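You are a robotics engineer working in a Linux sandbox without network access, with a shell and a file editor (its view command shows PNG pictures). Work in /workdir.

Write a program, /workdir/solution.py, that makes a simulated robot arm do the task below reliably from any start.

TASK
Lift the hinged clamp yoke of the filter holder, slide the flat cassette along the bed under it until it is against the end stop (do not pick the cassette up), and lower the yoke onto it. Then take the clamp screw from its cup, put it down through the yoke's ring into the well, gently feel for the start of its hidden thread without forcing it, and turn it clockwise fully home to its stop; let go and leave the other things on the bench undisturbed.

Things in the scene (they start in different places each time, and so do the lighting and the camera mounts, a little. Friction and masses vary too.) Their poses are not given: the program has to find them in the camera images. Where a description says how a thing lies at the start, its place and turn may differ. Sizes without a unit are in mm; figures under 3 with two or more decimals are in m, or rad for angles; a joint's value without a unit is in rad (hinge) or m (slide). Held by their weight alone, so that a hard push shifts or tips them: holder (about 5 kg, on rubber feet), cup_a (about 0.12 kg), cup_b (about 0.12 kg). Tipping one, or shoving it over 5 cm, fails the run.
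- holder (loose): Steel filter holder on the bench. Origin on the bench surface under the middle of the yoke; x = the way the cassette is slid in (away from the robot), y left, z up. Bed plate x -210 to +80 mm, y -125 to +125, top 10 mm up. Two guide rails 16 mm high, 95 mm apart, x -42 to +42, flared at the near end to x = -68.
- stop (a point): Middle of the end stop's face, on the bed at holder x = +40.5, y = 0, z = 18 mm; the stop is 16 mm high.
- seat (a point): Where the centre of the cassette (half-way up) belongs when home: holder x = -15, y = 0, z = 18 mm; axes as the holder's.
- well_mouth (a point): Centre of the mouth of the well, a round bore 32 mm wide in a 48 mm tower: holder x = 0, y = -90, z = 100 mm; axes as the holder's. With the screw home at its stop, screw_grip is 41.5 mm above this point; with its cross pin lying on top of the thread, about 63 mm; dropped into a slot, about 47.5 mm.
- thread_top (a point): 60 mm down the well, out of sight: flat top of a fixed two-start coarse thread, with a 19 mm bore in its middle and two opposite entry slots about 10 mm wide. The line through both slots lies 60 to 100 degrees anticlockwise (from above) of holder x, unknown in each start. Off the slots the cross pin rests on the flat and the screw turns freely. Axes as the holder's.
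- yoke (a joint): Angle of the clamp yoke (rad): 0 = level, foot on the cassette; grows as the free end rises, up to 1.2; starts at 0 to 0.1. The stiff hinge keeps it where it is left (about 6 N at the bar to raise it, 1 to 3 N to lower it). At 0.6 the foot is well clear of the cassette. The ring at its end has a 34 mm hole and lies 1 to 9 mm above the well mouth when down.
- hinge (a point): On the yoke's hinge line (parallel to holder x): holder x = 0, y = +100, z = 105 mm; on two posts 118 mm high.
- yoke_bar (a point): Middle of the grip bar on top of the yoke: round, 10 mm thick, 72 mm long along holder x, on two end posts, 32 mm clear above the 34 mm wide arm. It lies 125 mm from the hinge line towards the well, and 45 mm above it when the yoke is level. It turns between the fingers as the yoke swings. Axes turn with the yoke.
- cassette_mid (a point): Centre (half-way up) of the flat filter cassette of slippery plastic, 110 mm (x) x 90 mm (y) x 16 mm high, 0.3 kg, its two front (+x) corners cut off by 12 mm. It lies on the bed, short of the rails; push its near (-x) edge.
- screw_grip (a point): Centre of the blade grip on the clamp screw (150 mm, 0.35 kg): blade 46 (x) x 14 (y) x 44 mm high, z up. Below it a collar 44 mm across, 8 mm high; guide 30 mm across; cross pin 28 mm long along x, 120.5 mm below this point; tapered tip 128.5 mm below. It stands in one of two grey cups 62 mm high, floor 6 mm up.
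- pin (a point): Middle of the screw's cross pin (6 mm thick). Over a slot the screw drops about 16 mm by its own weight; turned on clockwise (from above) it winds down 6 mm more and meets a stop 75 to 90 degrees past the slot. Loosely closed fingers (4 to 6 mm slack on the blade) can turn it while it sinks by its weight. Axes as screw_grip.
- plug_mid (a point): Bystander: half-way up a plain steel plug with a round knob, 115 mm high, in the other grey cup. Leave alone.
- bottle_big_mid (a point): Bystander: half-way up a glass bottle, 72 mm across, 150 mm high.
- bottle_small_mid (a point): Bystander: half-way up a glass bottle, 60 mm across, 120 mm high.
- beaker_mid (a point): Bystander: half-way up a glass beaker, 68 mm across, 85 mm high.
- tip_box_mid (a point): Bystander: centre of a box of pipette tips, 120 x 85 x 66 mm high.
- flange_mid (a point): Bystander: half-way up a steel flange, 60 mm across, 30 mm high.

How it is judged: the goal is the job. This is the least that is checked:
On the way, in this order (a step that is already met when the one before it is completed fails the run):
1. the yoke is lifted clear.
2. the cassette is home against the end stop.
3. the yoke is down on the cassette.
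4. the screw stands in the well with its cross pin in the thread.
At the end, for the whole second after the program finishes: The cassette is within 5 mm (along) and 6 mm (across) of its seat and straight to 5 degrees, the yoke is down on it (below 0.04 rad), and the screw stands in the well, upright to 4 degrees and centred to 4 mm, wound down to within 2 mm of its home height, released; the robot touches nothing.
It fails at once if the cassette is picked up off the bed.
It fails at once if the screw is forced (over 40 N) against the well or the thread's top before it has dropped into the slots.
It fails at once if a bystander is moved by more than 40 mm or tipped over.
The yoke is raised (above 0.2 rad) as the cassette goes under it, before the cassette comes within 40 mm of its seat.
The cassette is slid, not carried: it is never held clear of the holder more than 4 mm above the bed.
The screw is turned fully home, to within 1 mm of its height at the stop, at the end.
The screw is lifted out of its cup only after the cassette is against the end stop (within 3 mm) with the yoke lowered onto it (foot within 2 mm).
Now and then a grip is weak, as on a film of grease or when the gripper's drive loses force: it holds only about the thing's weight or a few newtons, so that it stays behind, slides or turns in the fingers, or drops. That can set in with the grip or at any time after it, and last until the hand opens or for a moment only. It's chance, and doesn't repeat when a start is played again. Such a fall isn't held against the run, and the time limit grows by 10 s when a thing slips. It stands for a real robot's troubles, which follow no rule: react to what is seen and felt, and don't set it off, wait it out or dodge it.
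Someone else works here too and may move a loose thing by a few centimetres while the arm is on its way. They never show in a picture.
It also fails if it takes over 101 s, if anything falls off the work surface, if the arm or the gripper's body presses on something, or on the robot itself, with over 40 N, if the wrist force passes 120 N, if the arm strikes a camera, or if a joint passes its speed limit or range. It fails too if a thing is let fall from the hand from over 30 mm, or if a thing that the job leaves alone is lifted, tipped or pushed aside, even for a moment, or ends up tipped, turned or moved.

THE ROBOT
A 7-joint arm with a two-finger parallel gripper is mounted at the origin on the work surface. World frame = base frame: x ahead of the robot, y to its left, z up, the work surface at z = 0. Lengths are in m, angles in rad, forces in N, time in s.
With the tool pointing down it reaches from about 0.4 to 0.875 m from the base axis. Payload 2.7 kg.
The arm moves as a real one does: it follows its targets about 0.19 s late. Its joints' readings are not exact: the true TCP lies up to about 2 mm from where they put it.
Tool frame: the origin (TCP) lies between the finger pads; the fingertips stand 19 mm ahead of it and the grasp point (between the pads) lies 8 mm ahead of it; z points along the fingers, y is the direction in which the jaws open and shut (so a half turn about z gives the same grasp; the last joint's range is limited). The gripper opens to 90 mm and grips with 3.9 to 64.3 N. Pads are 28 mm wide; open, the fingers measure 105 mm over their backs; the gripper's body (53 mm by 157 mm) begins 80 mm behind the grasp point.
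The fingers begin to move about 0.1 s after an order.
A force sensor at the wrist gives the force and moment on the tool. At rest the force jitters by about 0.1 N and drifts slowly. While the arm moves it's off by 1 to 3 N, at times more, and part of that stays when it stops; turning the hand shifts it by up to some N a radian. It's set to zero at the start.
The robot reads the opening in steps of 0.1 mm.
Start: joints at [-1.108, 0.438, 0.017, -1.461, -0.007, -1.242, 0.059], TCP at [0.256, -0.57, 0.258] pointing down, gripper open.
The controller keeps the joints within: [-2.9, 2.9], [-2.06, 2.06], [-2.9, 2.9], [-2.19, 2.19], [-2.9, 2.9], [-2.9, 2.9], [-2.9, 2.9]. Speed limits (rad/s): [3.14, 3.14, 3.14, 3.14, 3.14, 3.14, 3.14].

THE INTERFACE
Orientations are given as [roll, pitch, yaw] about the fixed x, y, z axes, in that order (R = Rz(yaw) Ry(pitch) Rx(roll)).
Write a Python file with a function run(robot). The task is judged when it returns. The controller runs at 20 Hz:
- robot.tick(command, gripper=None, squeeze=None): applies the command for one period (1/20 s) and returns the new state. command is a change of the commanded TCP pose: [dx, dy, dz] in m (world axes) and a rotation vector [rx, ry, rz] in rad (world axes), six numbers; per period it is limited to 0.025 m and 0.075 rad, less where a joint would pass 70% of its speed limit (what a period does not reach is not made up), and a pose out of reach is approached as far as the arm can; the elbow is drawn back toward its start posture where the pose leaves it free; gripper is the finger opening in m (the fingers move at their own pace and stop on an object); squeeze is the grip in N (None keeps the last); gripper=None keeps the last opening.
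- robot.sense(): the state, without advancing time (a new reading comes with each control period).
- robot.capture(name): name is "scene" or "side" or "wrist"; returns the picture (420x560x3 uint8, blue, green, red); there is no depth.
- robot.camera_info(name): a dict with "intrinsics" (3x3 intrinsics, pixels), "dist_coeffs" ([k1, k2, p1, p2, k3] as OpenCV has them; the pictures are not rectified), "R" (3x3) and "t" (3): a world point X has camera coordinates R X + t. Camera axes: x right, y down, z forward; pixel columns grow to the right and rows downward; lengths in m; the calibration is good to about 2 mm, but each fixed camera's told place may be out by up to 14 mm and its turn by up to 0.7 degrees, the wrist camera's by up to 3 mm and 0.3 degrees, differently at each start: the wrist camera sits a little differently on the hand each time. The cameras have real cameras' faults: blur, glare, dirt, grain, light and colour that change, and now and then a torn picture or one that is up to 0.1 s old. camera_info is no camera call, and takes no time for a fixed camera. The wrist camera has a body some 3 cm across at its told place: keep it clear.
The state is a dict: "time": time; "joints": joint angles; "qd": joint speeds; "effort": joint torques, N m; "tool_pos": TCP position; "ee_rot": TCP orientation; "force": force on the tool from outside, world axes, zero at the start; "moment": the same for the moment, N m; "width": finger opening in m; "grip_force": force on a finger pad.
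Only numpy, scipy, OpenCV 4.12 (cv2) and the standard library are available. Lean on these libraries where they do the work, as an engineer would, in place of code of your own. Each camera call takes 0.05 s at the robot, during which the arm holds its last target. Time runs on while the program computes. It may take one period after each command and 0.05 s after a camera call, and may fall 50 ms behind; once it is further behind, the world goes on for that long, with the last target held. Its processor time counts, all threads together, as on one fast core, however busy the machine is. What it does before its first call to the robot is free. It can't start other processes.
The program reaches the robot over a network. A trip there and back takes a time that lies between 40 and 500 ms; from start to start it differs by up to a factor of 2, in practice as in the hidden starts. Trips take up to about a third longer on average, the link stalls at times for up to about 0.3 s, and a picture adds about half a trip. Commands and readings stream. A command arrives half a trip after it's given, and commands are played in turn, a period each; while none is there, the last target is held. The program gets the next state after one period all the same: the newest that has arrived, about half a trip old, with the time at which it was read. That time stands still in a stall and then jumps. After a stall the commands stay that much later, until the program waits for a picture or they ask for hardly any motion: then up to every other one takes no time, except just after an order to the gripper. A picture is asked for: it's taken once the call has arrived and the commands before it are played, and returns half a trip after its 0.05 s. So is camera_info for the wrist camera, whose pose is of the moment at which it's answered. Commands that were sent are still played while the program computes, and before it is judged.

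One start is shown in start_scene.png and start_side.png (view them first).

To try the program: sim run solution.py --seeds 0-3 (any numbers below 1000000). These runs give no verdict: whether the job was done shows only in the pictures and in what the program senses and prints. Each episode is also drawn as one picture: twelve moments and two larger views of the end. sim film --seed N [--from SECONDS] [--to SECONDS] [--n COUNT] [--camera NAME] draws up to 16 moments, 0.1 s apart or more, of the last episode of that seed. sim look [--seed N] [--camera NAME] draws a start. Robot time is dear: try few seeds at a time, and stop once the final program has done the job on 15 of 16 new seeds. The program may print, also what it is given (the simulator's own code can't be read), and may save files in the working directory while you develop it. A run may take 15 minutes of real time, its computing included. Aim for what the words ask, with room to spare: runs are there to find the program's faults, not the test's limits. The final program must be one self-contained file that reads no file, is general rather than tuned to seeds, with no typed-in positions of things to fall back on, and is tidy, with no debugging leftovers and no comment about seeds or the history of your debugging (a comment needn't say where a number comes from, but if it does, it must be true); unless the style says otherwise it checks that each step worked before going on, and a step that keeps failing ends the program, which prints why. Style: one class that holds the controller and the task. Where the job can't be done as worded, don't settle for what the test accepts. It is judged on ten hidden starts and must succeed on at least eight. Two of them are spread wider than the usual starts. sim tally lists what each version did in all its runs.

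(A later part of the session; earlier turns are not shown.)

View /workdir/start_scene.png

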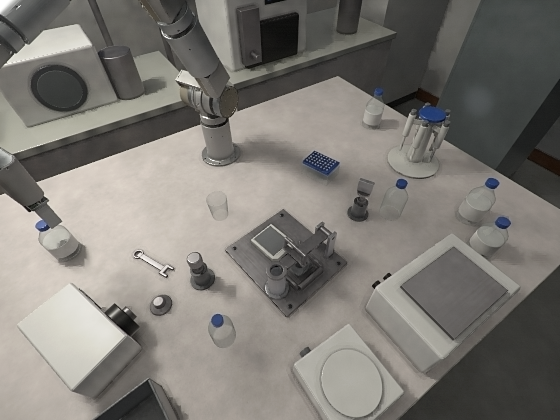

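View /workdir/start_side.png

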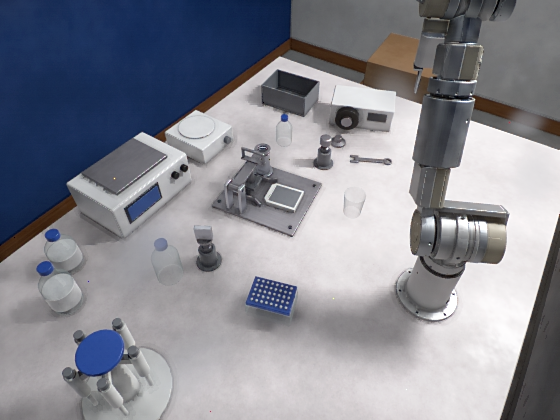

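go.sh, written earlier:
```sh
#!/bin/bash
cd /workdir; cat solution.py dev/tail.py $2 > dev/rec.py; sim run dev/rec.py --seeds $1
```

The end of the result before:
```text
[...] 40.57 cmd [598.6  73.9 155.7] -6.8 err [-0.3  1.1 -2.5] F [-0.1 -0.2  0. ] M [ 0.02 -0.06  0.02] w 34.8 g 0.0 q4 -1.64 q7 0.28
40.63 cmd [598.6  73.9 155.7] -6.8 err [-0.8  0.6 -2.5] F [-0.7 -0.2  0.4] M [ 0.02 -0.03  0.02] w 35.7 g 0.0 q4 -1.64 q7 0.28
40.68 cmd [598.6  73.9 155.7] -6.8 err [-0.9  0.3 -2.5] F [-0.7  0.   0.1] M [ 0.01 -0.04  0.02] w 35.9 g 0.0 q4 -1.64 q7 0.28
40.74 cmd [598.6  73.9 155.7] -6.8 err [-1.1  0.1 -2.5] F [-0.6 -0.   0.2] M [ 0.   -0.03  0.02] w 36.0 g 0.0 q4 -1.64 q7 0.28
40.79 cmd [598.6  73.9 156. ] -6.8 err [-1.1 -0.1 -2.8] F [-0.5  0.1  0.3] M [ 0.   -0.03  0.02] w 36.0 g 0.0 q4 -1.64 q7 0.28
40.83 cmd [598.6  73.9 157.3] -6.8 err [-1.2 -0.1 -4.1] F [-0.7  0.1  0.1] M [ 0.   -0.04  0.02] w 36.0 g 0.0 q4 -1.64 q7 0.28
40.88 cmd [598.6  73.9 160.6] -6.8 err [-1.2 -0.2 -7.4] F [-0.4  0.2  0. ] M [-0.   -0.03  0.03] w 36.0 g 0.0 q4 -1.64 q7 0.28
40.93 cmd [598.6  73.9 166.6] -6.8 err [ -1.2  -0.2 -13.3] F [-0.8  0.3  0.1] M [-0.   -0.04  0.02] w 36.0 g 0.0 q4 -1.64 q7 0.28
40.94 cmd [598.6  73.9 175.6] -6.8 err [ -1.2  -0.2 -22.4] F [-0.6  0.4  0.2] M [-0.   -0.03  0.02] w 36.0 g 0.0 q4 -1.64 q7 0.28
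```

```bash
cd /workdir && cat > /tmp/e1.py <<'EOF'
exec(open('/workdir/dev/ed.py').read())
rep("np.clip(3.0 * (angle - 0.04), 0.055, 0.55)","np.clip(3.0 * (angle - 0.035), 0.04, 0.55)")
rep("""            # Slowly at first, as the arm swerves on starting and would drag the cup by the screw's guide.
            if (self.holding(BLADE) and self.move(grasp + shift(z=0.011), speed=0.014, ramp=0.15, guard=15.0)
                    and self.move(grasp + shift(z=0.045), speed=0.09, guard=15.0)):
""","""            if self.holding(BLADE) and self.move(grasp + shift(z=0.045), speed=0.07, guard=15.0):
""")
rep("SCREW_SQUEEZE = 50.0\n","FIRM_SQUEEZE = 50.0             # to carry the screw\nLIGHT_SQUEEZE = 14.0            # in the well, where the screw should slide rather than be forced\n")
rep("self.set_fingers(0.0, SCREW_SQUEEZE)","self.set_fingers(0.0, FIRM_SQUEEZE)")
rep("SCREW_SQUEEZE / 2","FIRM_SQUEEZE / 2")
rep("self.set_fingers(BLADE + SLACK, 14.0)","self.set_fingers(BLADE + SLACK, LIGHT_SQUEEZE)")
rep("""            self.say("the screw caught on its way down; trying again")
""","""            self.say("the screw caught on its way down; trying again")
            self.squeeze = FIRM_SQUEEZE
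""")
rep("""            height -= np.clip(2 * (height - GRIP_ON_THREAD), 0.012, 0.027) * PERIOD
""","""            clear = height > SCREW_TIP + 0.008    # the cross pin is still above the ring
            height -= (0.03 if clear else 0.015) * PERIOD
            self.squeeze = FIRM_SQUEEZE if clear else LIGHT_SQUEEZE
""")
rep("self.tick(self.at_height(self.measured()[2]))\n                break","self.tick(self.at_height(self.measured()[2] + 0.001))\n                break")
rep("""grid([0], [0], [0.008, 0.024], [0], span(0.16, 0.08), [0]),
                           grid(span(0.008, 0.001), [0], span(0.008, 0.001), [0]""","""grid([0], [0], [0.003, 0.022], [0], span(0.16, 0.08), [0]),
                           grid(span(0.008, 0.001), [0], span(0.009, 0.001), [0]""")
save()
EOF
python /tmp/e1.py && dev/go.sh 12 dev/inj2.py 2>&1 | cut -c1-170
```

```text
seed 12: ran (91.51 s, 3.04 s of it while the program computed)
  peaks (forces smoothed over 0.04 s; joint_speed as a share of its limit): {'wrist_N': 26.2, 'joint_speed': 0.44}
  printed:
      4.0 s  bed [ 0.599  0.097 -0.117] 0.65
      4.0 s  cup [ 0.413 -0.359  0.     0.014 -0.003  0.274] 0.60 0.56 0.34 merit 0.83
      4.0 s  cup [0.467 0.327 0.    0.076 0.095 0.397] 0.60 0.33 0.55 merit 0.38
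      4.0 s  cup [ 0.594  0.007 -0.    -0.06   0.113  0.926] 0.42 0.38 0.26 merit 0.54
      4.0 s  cup [0.611 0.223 0.    0.098 0.068 2.52 ] 0.34 0.27 0.20 merit 0.40
      4.0 s  cup [ 0.233  0.239 -0.    -0.02   0.     0.395] 0.49 0.23 0.17 merit 0.54
      6.8 s  holder [ 0.6009  0.0985  0.     -0.1173  0.0496 -0.1287 -0.0062  0.0729] [0.63 0.64 0.77]
      9.0 s  holder [ 0.602   0.0979  0.0007 -0.1142  0.0462 -0.1294 -0.0054  0.0691] [0.61 0.56 0.69]
     12.9 s  swing_yoke -> False F [-2.4 -6.4  2.7] yaw 0
     15.5 s  holder [ 0.6014  0.0976  0.0007 -0.1177  0.9688 -0.1287 -0.006   0.0718] [0.65 0.54 0.8 ]
     15.5 s  the yoke is up
     20.0 s  holder [ 0.6028  0.0976  0.0006 -0.1151  0.969  -0.1292 -0.0058  0.0706] [0.64 0.34 0.88]
     25.5 s  push_along -> True F [-6.5  1.5  3.1] yaw 180
     26.4 s  holder [ 0.6015  0.0987  0.0008 -0.1156  0.969  -0.0154 -0.      0.0421] [0.63 0.   0.65]
     27.4 s  push_along -> True F [-6.7  3.2 -0.9] yaw 180
     28.4 s  holder [ 0.6017  0.0984  0.0003 -0.1166  0.969  -0.0142  0.002  -0.0027] [0.65 0.   0.66]
     31.9 s  the cassette is home
     34.3 s  holder [ 0.601   0.0979  0.0008 -0.1185  0.9676 -0.0144  0.0016  0.0034] [0.64 0.41 0.75]
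     39.9 s  swing_yoke -> True F [-0.7 -3.5 11.8] yaw 0
     42.7 s  holder [ 0.6016  0.0981  0.0002 -0.1171  0.0122 -0.0144  0.0018  0.0028] [0.64 0.67 0.82]
     42.7 s  the yoke is down
     45.8 s  cup [ 0.415 -0.357  0.     0.002 -0.001  0.257] 0.69 0.61 0.31 merit 0.99
     48.0 s  cup [ 0.416 -0.357  0.     0.    -0.005  0.273] 0.63 0.61 0.39 merit 0.85
     52.0 s  held [-0.0005 -0.      0.0029] pitch 0.002 False
     55.8 s  the screw has left the hand
     58.0 s  holder [ 0.601   0.0987  0.0006 -0.1226  0.0002 -0.0148  0.0018  0.0056] [0.62 0.63 0.85]
     58.0 s  inwell 0.0537 94 0.23
     60.9 s  cup [ 0.412 -0.354  0.    -0.018  0.037  0.354] 0.61 0.60 0.34 merit 0.87
     62.6 s  cup [ 0.413 -0.354  0.    -0.019  0.037  0.381] 0.65 0.64 0.38 merit 0.92
     66.5 s  held [-0.0004 -0.0001  0.0039] pitch -0.043 False
     70.1 s  held [ 0.0022 -0.0001  0.005 ] pitch -0.052 False
     70.1 s  holder [ 0.6029  0.0987  0.0008 -0.1214  0.0002 -0.0145  0.0017  0.003 ] [0.61 0.56 0.84]
     71.4 s  held [-0.0057  0.0004  0.0289] pitch -0.035 True
     71.4 s  the screw has slipped in the fingers
     71.4 s  holder [ 0.6011  0.0988  0.0006 -0.1206  0.0003 -0.0147  0.0016  0.0035] [0.61 0.58 0.82]
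     72.9 s  held [-0.0052  0.0005  0.0279] pitch -0.036 False
     72.9 s  holder [ 0.6014  0.0986  0.0002 -0.1174  0.0003 -0.0149  0.0016  0.0007] [0.61 0.56 0.84]
     78.5 s  lower_screw -> 0.06574999999999992 F [-0.2 -0.2 -2.8] yaw 118
     78.5 s  the screw is in the well
     87.3 s  turn_screw -> True F [ 0.8  4.8 -2.5] yaw -26
     89.9 s  holder [ 0.6016  0.0986 -0.0002 -0.1168  0.0003 -0.0146  0.0023  0.0002] [0.6  0.43 0.74]
     89.9 s  inwell 0.0377 -19 0.53
     89.9 s  the screw is home
    record 19 cpu 6.2
seed 12 drawn, picture: /workdir/pics/film_22_12.png
1 run
```

```bash
cd /workdir/dev && export OPENBLAS_NUM_THREADS=1; python - <<'EOF'
from rv import *
R=load(19)
for i,v in enumerate(R['views']): print(i,round(v['state']['time'],1),[ (np.round(x,4),np.round(s,2)) for pl,x,s in v['fits'] if pl[0][0]=='SCREW'] if v['state']['time']>60 else '')
EOF
python rv.py 19 17 18 19 20; python rv.py 19 t 73.5 79.5 3 | cut -c1-150
```

View /workdir/pics/a.png

```text
0 0.3 
1 0.6 
2 4.0 
3 6.8 
4 9.0 
5 15.5 
6 20.0 
7 26.4 
8 28.4 
9 34.3 
10 42.7 
11 45.8 
12 48.0 
13 52.0 
14 55.8 
15 58.0 
16 60.9 []
17 62.6 []
18 66.5 [(array([-0.0004, -0.0001,  0.0009, -0.0003, -0.0015,  0.0004]), array([0.59])), (array([-0.0008, -0.0001,  0.0018, -0.0002, -0.0003,  0.0001]), array([0.58]))]
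19 70.1 [(array([ 0.0027, -0.    ,  0.001 , -0.0019, -0.0092,  0.0003]), array([0.47])), (array([-0.0026,  0.0004,  0.0309,  0.0003, -0.1804, -0.0002]), array([0.51]))]
20 71.4 [(array([-0.0004, -0.    ,  0.001 , -0.001 ,  0.0013,  0.0004]), array([0.5])), (array([-0.0079,  0.0005,  0.024 ,  0.0012,  0.0169,  0.0004]), array([0.58]))]
21 72.9 [(array([ 0.0005,  0.0001, -0.001 ,  0.001 , -0.0006,  0.0001]), array([0.56])), (array([ 0.0018,  0.    , -0.006 ,  0.0008, -0.001 , -0.0002]), array([0.56]))]
22 89.9 [(array([ 0.0154, -0.0162,  0.0377, -0.3315]), array([0.53]))]
73.54 cmd [588.9  13.  274.3] 111.4 err [-1.1  0.1 10.1] F [-0.4  0.  -3.3] M [-0.04 -0.02 -0.01] w 13.8 g 50.0 q4 -1.53 q7 -1.86
73.71 cmd [588.9  13.  269.8] 111.4 err [ 0.1  0.1 13. ] F [ 0.1  0.1 -2.9] M [-0.05 -0.03 -0.01] w 13.8 g 50.0 q4 -1.53 q7 -1.86
73.85 cmd [588.9  13.  265.3] 111.4 err [ 2.4  0.3 14.2] F [ 0.3  0.2 -2.8] M [-0.04 -0.05 -0.  ] w 13.8 g 50.0 q4 -1.53 q7 -1.87
74.01 cmd [588.9  13.  262.3] 111.4 err [ 1.   0.2 10.3] F [-0.2 -0.2 -3.7] M [-0.05 -0.01 -0.01] w 13.8 g 50.0 q4 -1.54 q7 -1.87
74.14 cmd [588.9  13.  260. ] 111.4 err [0.4 0.1 7.7] F [-0.3 -0.3 -3.5] M [-0.02 -0.04  0.  ] w 13.9 g 14.0 q4 -1.55 q7 -1.87
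74.30 cmd [588.9  13.  257.8] 111.4 err [0.1 0.2 5.9] F [-0.4  0.1 -2.9] M [-0.04 -0.01 -0.02] w 13.9 g 14.0 q4 -1.55 q7 -1.87
74.44 cmd [588.9  13.  255.5] 111.4 err [0.1 0.2 5.8] F [-0.3  0.3 -2.9] M [-0.06 -0.02 -0.02] w 13.9 g 14.0 q4 -1.55 q7 -1.87
74.58 cmd [588.9  13.  253.3] 111.4 err [0.1 0.2 5.8] F [-0.2  0.2 -3. ] M [-0.06 -0.01 -0.01] w 13.9 g 14.0 q4 -1.56 q7 -1.87
74.75 cmd [588.9  13.  251. ] 111.4 err [0.  0.2 5.5] F [-0.4  0.6 -3.2] M [-0.06 -0.03 -0.02] w 13.9 g 14.0 q4 -1.56 q7 -1.87
74.89 cmd [588.9  13.  248.8] 111.4 err [0.  0.2 5.6] F [-0.5  0.2 -2.9] M [-0.05 -0.02 -0.  ] w 13.9 g 14.0 q4 -1.56 q7 -1.88
75.06 cmd [588.9  13.  246.5] 111.4 err [0.  0.2 5.3] F [-0.3 -0.  -3.1] M [-0.05 -0.02 -0.01] w 13.9 g 14.0 q4 -1.56 q7 -1.88
75.20 cmd [588.9  13.  244.3] 111.4 err [0.  0.2 5.4] F [-0.6 -0.1 -3.1] M [-0.03 -0.03 -0.01] w 13.9 g 14.0 q4 -1.57 q7 -1.88
75.35 cmd [588.9  13.  242. ] 111.4 err [-0.   0.2  5.4] F [-0.2  0.1 -3. ] M [-0.05 -0.01 -0.01] w 13.9 g 14.0 q4 -1.57 q7 -1.88
75.51 cmd [588.9  13.  239.8] 111.4 err [0.  0.2 5.3] F [-0.3  0.4 -3.3] M [-0.06 -0.02 -0.02] w 13.9 g 14.0 q4 -1.57 q7 -1.88
75.65 cmd [588.9  13.  237.5] 111.4 err [0.  0.1 5.5] F [-0.7  0.5 -3.4] M [-0.05 -0.04 -0.01] w 13.9 g 14.0 q4 -1.57 q7 -1.88
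75.80 cmd [588.9  13.  235.3] 111.4 err [0.  0.2 5.5] F [-0.4  0.3 -3.4] M [-0.06 -0.04 -0.02] w 13.9 g 14.0 q4 -1.58 q7 -1.88
75.94 cmd [588.9  13.  233. ] 111.4 err [-0.   0.2  5.5] F [-0.6  0.3 -3.4] M [-0.04 -0.04 -0.01] w 13.9 g 14.0 q4 -1.58 q7 -1.88
76.09 cmd [588.9  13.  230.8] 111.4 err [0.  0.2 5.6] F [-0.4  0.3 -3.4] M [-0.05 -0.05 -0.01] w 13.9 g 14.0 q4 -1.58 q7 -1.88
76.22 cmd [588.9  13.  228.5] 111.4 err [-0.   0.2  5.9] F [-0.6 -0.3 -3.3] M [-0.03 -0.03 -0.  ] w 13.9 g 14.0 q4 -1.58 q7 -1.88
76.22 cmd [588.9  13.  226.3] 111.4 err [-0.   0.2  8.1] F [-0.5 -0.  -3.5] M [-0.04 -0.03  0.  ] w 13.9 g 14.0 q4 -1.58 q7 -1.88
76.55 cmd [588.9  13.  224. ] 111.4 err [-0.1  0.1  6. ] F [-0.1  0.2 -3.1] M [-0.04 -0.01 -0.01] w 13.9 g 14.0 q4 -1.59 q7 -1.89
76.70 cmd [588.9  13.  221.8] 111.4 err [0.1 0.2 7.5] F [-0.1  0.2 -3.3] M [-0.05 -0.02 -0.  ] w 13.9 g 14.0 q4 -1.59 q7 -1.89
76.84 cmd [588.9  13.  219.5] 111.4 err [0.1 0.2 8.3] F [-0.2  0.3 -3.1] M [-0.05 -0.01 -0.01] w 13.9 g 14.0 q4 -1.59 q7 -1.89
77.00 cmd [588.9  13.  217.3] 111.4 err [0.  0.2 8.2] F [-0.5  0.4 -3. ] M [-0.05 -0.02 -0.01] w 13.9 g 14.0 q4 -1.59 q7 -1.89
77.15 cmd [588.9  13.  215. ] 111.4 err [-0.   0.2  8.2] F [-0.3  0.7 -3. ] M [-0.05 -0.02 -0.02] w 13.9 g 14.0 q4 -1.60 q7 -1.89
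77.30 cmd [588.9  13.  212.8] 111.4 err [-0.   0.2  8.2] F [-0.5  0.6 -3.4] M [-0.07 -0.03 -0.02] w 13.9 g 14.0 q4 -1.60 q7 -1.89
77.45 cmd [588.9  13.  210.5] 111.4 err [0.  0.2 8.2] F [-0.   0.3 -2.9] M [-0.06  0.   -0.02] w 13.9 g 14.0 q4 -1.60 q7 -1.89
77.59 cmd [588.9  13.  208.3] 111.4 err [0.  0.2 8.3] F [-0.1  0.1 -3. ] M [-0.04 -0.01 -0.  ] w 13.9 g 14.0 q4 -1.60 q7 -1.89
77.72 cmd [588.9  13.  206. ] 111.4 err [0.  0.2 8.7] F [-0.1  0.4 -3. ] M [-0.06 -0.02 -0.01] w 13.9 g 14.0 q4 -1.61 q7 -1.89
77.89 cmd [588.9  13.  203.8] 111.4 err [0.  0.2 8.3] F [-0.6  0.3 -3.3] M [-0.04 -0.02 -0.01] w 13.9 g 14.0 q4 -1.61 q7 -1.89
78.05 cmd [588.9  13.  201.5] 111.4 err [0.  0.2 8.2] F [-0.2  0.2 -2.9] M [-0.05 -0.02 -0.01] w 13.9 g 14.0 q4 -1.61 q7 -1.89
78.21 cmd [588.9  13.  199.3] 111.4 err [0.1 0.1 8.1] F [-0.  -0.3 -3.2] M [-0.08 -0.08 -0.  ] w 13.9 g 14.0 q4 -1.62 q7 -1.89
78.36 cmd [588.9  13.  197. ] 111.4 err [0.1 0.1 8.2] F [-0.1  0.1 -3.2] M [-0.11 -0.11 -0.01] w 13.9 g 14.0 q4 -1.62 q7 -1.89
78.50 cmd [588.9  13.  194.8] 111.4 err [0.1 0.  8.3] F [-0.  -0.1 -2.8] M [-0.14 -0.12 -0.01] w 13.9 g 14.0 q4 -1.62 q7 -1.89
78.65 cmd [588.9  13.  194. ] 111.4 err [0.2 0.  7. ] F [-0.6 -0.7 -0. ] M [-0.18 -0.08 -0.  ] w 13.9 g 14.0 q4 -1.62 q7 -1.89
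78.79 cmd [588.9  13.  194. ] 111.4 err [ 0.5 -0.4  5. ] F [ 0.6 -1.1 -2.2] M [-0.4  -0.34 -0.01] w 13.9 g 14.0 q4 -1.62 q7 -1.90
78.93 cmd [588.9  13.  194. ] 111.4 err [ 0.5 -0.5  2.6] F [ 0.9 -1.6 -1.9] M [-0.51 -0.46 -0.01] w 13.9 g 14.0 q4 -1.63 q7 -1.90
79.10 cmd [588.9  13.  194. ] 111.4 err [-0.3  0.6  0.8] F [-0.8  0.4 -0.5] M [-0.03 -0.03 -0.01] w 18.1 g 0.0 q4 -1.63 q7 -1.90
79.24 cmd [588.9  13.  194. ] 111.4 err [-0.1  1.   0.4] F [-0.2  0.3 -0.2] M [-0.02 -0.04 -0.  ] w 18.9 g 0.0 q4 -1.63 q7 -1.90
79.40 cmd [589.   12.8 192.5] 111.4 err [-0.2  0.8  1.8] F [-0.2  0.4 -0.2] M [-0.04 -0.02 -0.02] w 19.0 g 0.0 q4 -1.63 q7 -1.90
```

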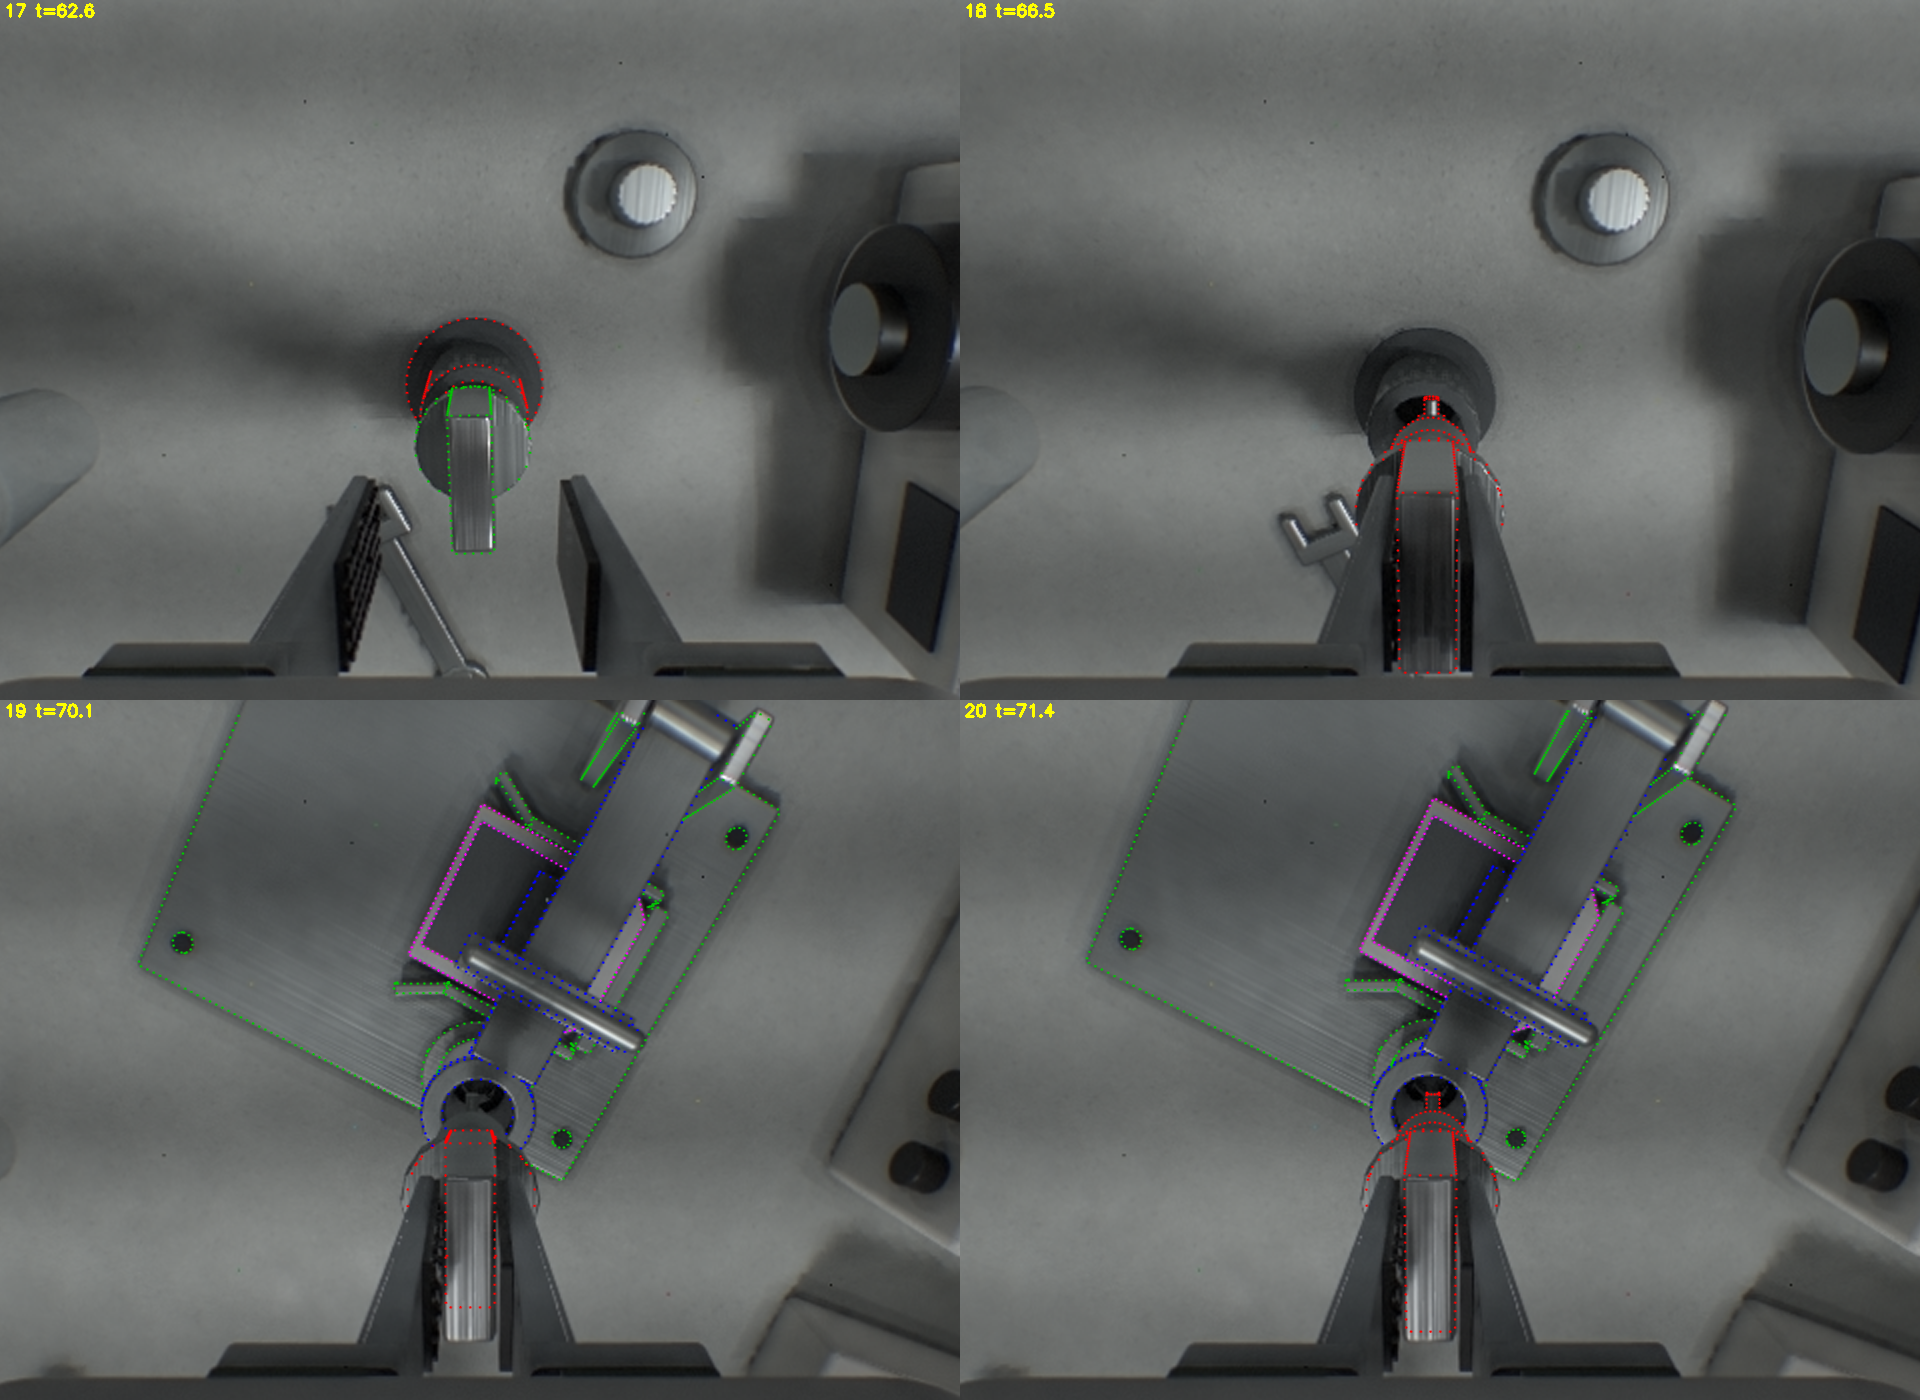

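View /workdir/pics/film_22_12.png

```bash
cd /workdir/dev && export OPENBLAS_NUM_THREADS=1; python rv.py 19 t 79.5 88.5 4 | cut -c1-150; python rv.py 19 22 21
```

View /workdir/pics/a.png

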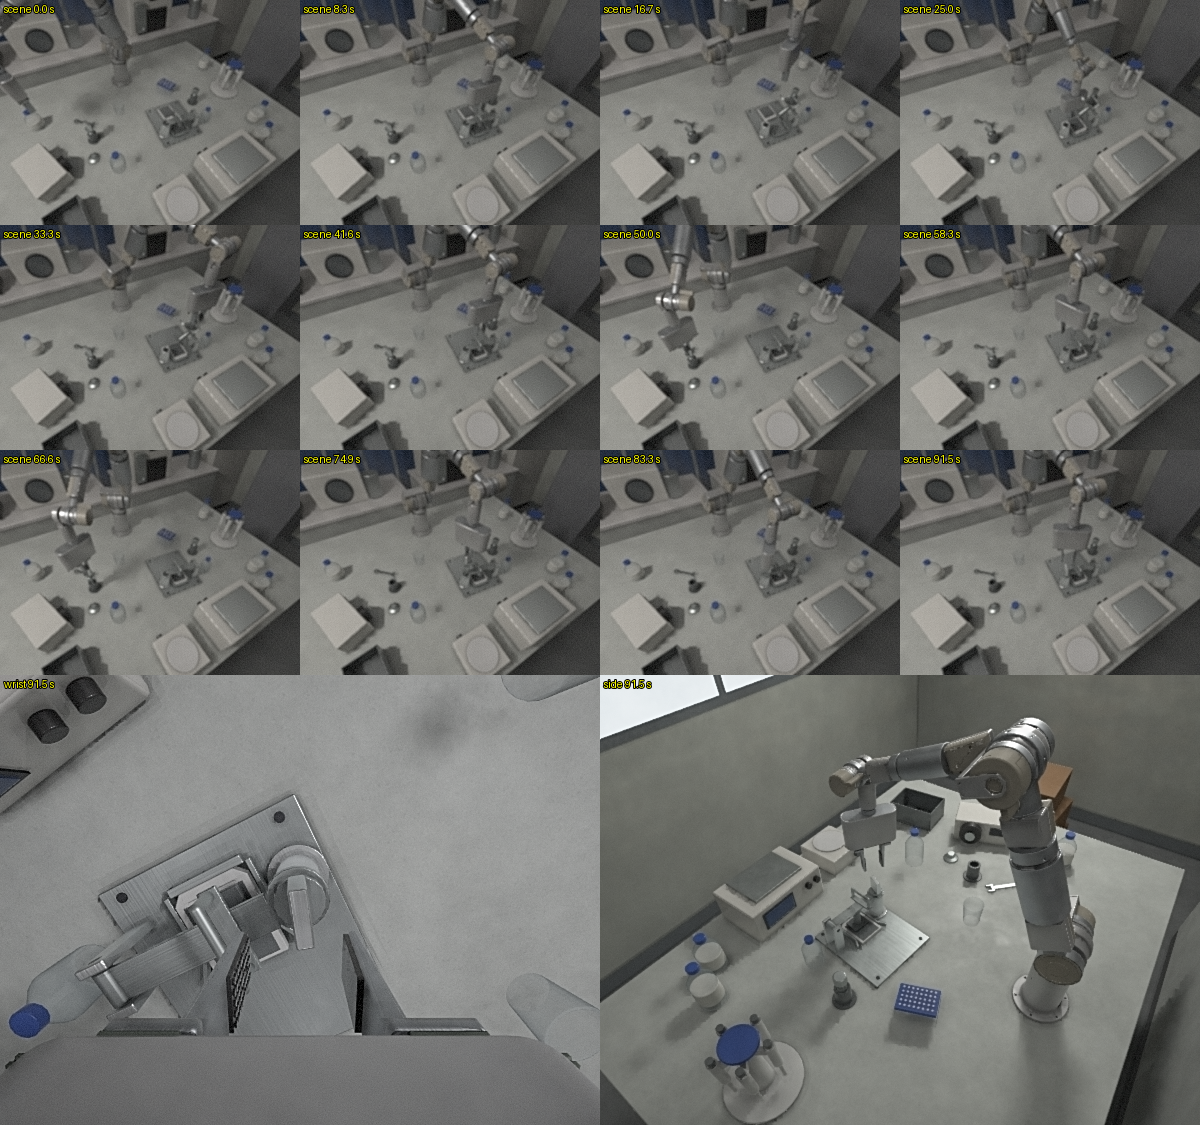

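```text
79.50 cmd [589.1  12.5 190.5] 111.4 err [-0.3  0.6  3.7] F [-0.2 -0.   0. ] M [-0.04 -0.02 -0.01] w 19.0 g 0.0 q4 -1.63 q7 -1.90
79.70 cmd [589.4  12.  186.6] 111.4 err [-0.5  1.1  7.5] F [-0.4  0.3 -0.1] M [-0.03 -0.02 -0.01] w 19.0 g 0.0 q4 -1.63 q7 -1.90
79.90 cmd [589.6  11.5 182.6] 111.4 err [-0.6  1.8  9.5] F [0.1 0.4 0.1] M [-0.04 -0.   -0.02] w 19.0 g 0.0 q4 -1.63 q7 -1.90
80.10 cmd [589.9  10.9 178.7] 111.4 err [-0.9  2.7  9.5] F [-0.1  0.1 -0.1] M [-0. -0.  0.] w 19.0 g 0.0 q4 -1.64 q7 -1.90
80.27 cmd [590.2  10.4 174.7] 111.4 err [-0.8  2.1 10.3] F [-0.6  0.3 -0.1] M [-0.03 -0.03 -0.02] w 19.0 g 0.0 q4 -1.64 q7 -1.89
80.50 cmd [590.4   9.9 170.8] 111.4 err [-0.7  1.6  9.7] F [-0.7  0.  -0.2] M [-0.01 -0.02 -0.  ] w 19.0 g 0.0 q4 -1.65 q7 -1.89
80.68 cmd [590.7   9.4 166.8] 111.4 err [-0.7  1.5 10.1] F [-0.1 -0.  -0. ] M [-0.01 -0.   -0.01] w 19.0 g 0.0 q4 -1.65 q7 -1.89
80.91 cmd [590.8   9.2 165.2] 111.4 err [-0.5  1.1  7.2] F [-0.1  0.2  0.4] M [-0.01  0.   -0.01] w 19.0 g 0.0 q4 -1.66 q7 -1.88
81.11 cmd [590.8   9.2 165.2] 105.1 err [-0.2  0.6  3.3] F [-0.5 -0.1  0.2] M [0.01 0.   0.01] w 19.0 g 0.0 q4 -1.66 q7 -1.88
81.30 cmd [590.8   9.2 165.2] 98.8 err [-0.1  0.2  0.7] F [-0.6  0.6  0.2] M [ 0.01 -0.03 -0.01] w 19.0 g 0.0 q4 -1.66 q7 -1.86
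81.50 cmd [590.8   9.2 165.2] 92.4 err [-1.2 -1.9 -0.5] F [0.2 0.3 0.2] M [ 0.01  0.01 -0.01] w 19.0 g 0.0 q4 -1.66 q7 -1.79
81.67 cmd [590.8   9.2 165.2] 86.1 err [-2.  -1.3 -1.5] F [2.7 1.5 3.5] M [ 0.34 -0.67  0.05] w 19.0 g 1.8 q4 -1.66 q7 -1.71
81.91 cmd [590.8   9.2 165.2] 79.8 err [-2.9 -1.7 -2.1] F [-0.6  0.7  1. ] M [0.09 0.   0.02] w 19.0 g 0.3 q4 -1.66 q7 -1.59
82.09 cmd [590.8   9.2 165.2] 73.5 err [-2.9 -1.6 -2.3] F [-0.1  0.6  1.2] M [ 0.18 -0.04  0.04] w 19.0 g 1.1 q4 -1.66 q7 -1.50
82.28 cmd [590.8   9.2 165.2] 67.2 err [-2.7 -1.6 -2.4] F [-0.4  0.8  0.7] M [ 0.18 -0.06  0.06] w 19.0 g 1.1 q4 -1.65 q7 -1.40
82.50 cmd [590.8   9.2 165.2] 60.9 err [-2.5 -1.7 -2.4] F [-0.9  0.4  0.9] M [ 0.15 -0.02  0.04] w 19.0 g 1.3 q4 -1.65 q7 -1.29
82.69 cmd [590.8   9.2 165.2] 54.6 err [-2.5 -1.9 -2.6] F [-1.  -0.3 -0.2] M [ 0.04 -0.03  0.02] w 19.0 g 0.3 q4 -1.65 q7 -1.19
82.90 cmd [590.8   9.2 165.2] 48.3 err [-2.2 -2.1 -2.6] F [-0.5 -0.5  0.4] M [ 0.01 -0.05  0.04] w 19.0 g 0.6 q4 -1.65 q7 -1.08
83.10 cmd [590.8   9.2 165.2] 42.0 err [-2.  -2.1 -2.6] F [-0.8 -0.1 -0.5] M [ 0.02 -0.05  0.04] w 19.0 g 0.6 q4 -1.64 q7 -0.98
83.31 cmd [590.8   9.2 165.2] 35.7 err [-2.2 -2.  -2.6] F [-0.3  0.4 -0.4] M [ 0.05 -0.05  0.04] w 19.0 g 0.9 q4 -1.64 q7 -0.87
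83.49 cmd [590.8   9.2 165.2] 29.4 err [-2.2 -2.  -2.6] F [-0.4  0.3 -0. ] M [ 0.09 -0.05  0.04] w 19.0 g 0.9 q4 -1.64 q7 -0.77
83.70 cmd [590.8   9.2 165.2] 23.1 err [-2.1 -2.  -2.6] F [-0.4  0.4 -0.1] M [ 0.11 -0.09  0.06] w 19.0 g 1.0 q4 -1.64 q7 -0.67
83.90 cmd [590.8   9.2 165.2] 16.8 err [-2.2 -1.8 -2.7] F [-0.5  0.6  0.2] M [ 0.18 -0.02  0.07] w 19.0 g 1.3 q4 -1.63 q7 -0.56
84.09 cmd [590.8   9.2 165.2] 11.7 err [-2.3 -1.8 -2.7] F [-0.6 -0.  -0.1] M [ 0.14 -0.02  0.05] w 19.0 g 1.0 q4 -1.63 q7 -0.46
84.31 cmd [590.8   9.2 165.2] 7.7 err [-2.4 -1.6 -2.9] F [-0.4  1.1 -1.1] M [ 0.2  -0.03  0.06] w 19.0 g 1.3 q4 -1.63 q7 -0.34
84.50 cmd [590.8   9.2 165.2] 3.6 err [-2.4 -1.6 -2.9] F [-0.7  1.2 -0.7] M [ 0.16 -0.06  0.05] w 19.0 g 0.9 q4 -1.63 q7 -0.26
84.68 cmd [590.8   9.2 165.2] -0.4 err [-2.3 -2.1 -2.7] F [-0.7  0.1  0.5] M [ 0.05 -0.01  0.03] w 19.0 g 0.1 q4 -1.63 q7 -0.19
84.90 cmd [590.8   9.2 165.2] -4.4 err [-2.3 -2.1 -2.7] F [-0.6  0.1  0. ] M [ 0.01 -0.01  0.02] w 19.0 g 0.0 q4 -1.63 q7 -0.11
85.10 cmd [590.8   9.2 165.2] -8.4 err [-2.3 -2.1 -2.7] F [-0.6  0.3  0.2] M [ 0.01 -0.01  0.01] w 19.0 g 0.0 q4 -1.63 q7 -0.04
85.29 cmd [590.8   9.2 165.2] -12.4 err [-2.3 -2.1 -2.7] F [-1.   0.4  0.5] M [ 0.01 -0.04  0.03] w 19.0 g 0.1 q4 -1.63 q7 0.02
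85.50 cmd [590.8   9.2 165.2] -16.4 err [-2.3 -2.2 -2.7] F [-0.7 -0.3 -0.2] M [ 0.02 -0.02  0.01] w 19.0 g 0.1 q4 -1.63 q7 0.10
85.70 cmd [590.8   9.2 165.2] -20.4 err [-2.3 -2.1 -2.7] F [-0.6  0.4  0.1] M [ 0.03 -0.03  0.01] w 19.0 g 0.1 q4 -1.63 q7 0.17
85.91 cmd [590.8   9.2 165.2] -24.4 err [-2.3 -2.1 -2.7] F [-0.6  0.1  0. ] M [ 0.02 -0.03  0.02] w 19.0 g 0.1 q4 -1.63 q7 0.24
86.09 cmd [590.8   9.2 165.2] -28.4 err [-2.3 -2.1 -2.7] F [-0.7  0.4 -0. ] M [-0.   -0.04  0.03] w 19.0 g 0.2 q4 -1.63 q7 0.30
86.29 cmd [590.8   9.2 165.2] -32.5 err [-2.3 -2.1 -2.7] F [-0.8  0.   0.2] M [ 0.01 -0.05  0.03] w 19.0 g 0.1 q4 -1.63 q7 0.37
86.50 cmd [590.8   9.2 165.2] -36.5 err [-2.3 -2.1 -2.7] F [ 0.3  0.1 -0.8] M [ 0.08 -0.14  0.04] w 19.0 g 0.6 q4 -1.63 q7 0.45
86.70 cmd [590.8   9.2 165.2] -40.5 err [-2.2 -2.1 -2.7] F [ 0.5  0.8 -1.5] M [ 0.17 -0.23  0.05] w 19.0 g 1.2 q4 -1.63 q7 0.52
86.91 cmd [590.8   9.2 165.2] -44.5 err [-2.2 -2.  -2.7] F [ 0.7  2.2 -2.2] M [ 0.44 -0.36  0.15] w 19.0 g 3.3 q4 -1.63 q7 0.59
87.10 cmd [590.8   9.2 165.2] -46.5 err [-2.2 -2.  -2.7] F [ 1.1  3.4 -2.5] M [ 0.86 -0.32  0.29] w 19.1 g 8.1 q4 -1.63 q7 0.66
87.30 cmd [590.8   9.2 165.2] -34.6 err [-2.3 -1.9 -2.8] F [ 0.9  4.7 -2.5] M [ 1.18 -0.2   0.64] w 19.2 g 16.4 q4 -1.63 q7 0.72
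87.47 cmd [590.8   9.2 165.2] -33.1 err [-2.3 -1.5 -2.8] F [-0.8  1.8  1.4] M [0.47 0.1  0.63] w 19.6 g 16.7 q4 -1.63 q7 0.76
87.69 cmd [590.8   9.2 165.2] -33.1 err [ 0.1 -1.2 -3.3] F [-0.3 -0.3  0.2] M [0.04 0.04 0.02] w 19.0 g 0.6 q4 -1.63 q7 0.65
87.88 cmd [590.8   9.2 165.2] -33.1 err [-0.3 -0.9 -3.4] F [-1.1  0.2  0.2] M [ 0.01 -0.05  0.03] w 36.0 g 0.0 q4 -1.64 q7 0.59
88.10 cmd [590.8   9.2 165.2] -33.1 err [-0.3 -0.  -0.9] F [-0.8  0.   0.2] M [ 0.01 -0.04  0.01] w 49.7 g 0.0 q4 -1.64 q7 0.59
88.31 cmd [590.8   9.2 166.3] -33.1 err [-0.3 -0.  -1. ] F [-0.6 -0.   0.3] M [ 0.01 -0.04  0.01] w 50.0 g 0.0 q4 -1.64 q7 0.59
88.50 cmd [590.8   9.2 186.3] -33.1 err [ -0.    0.  -20.8] F [-0.6 -0.1  0.2] M [ 0.01 -0.04  0.02] w 50.0 g 0.0 q4 -1.64 q7 0.59
```

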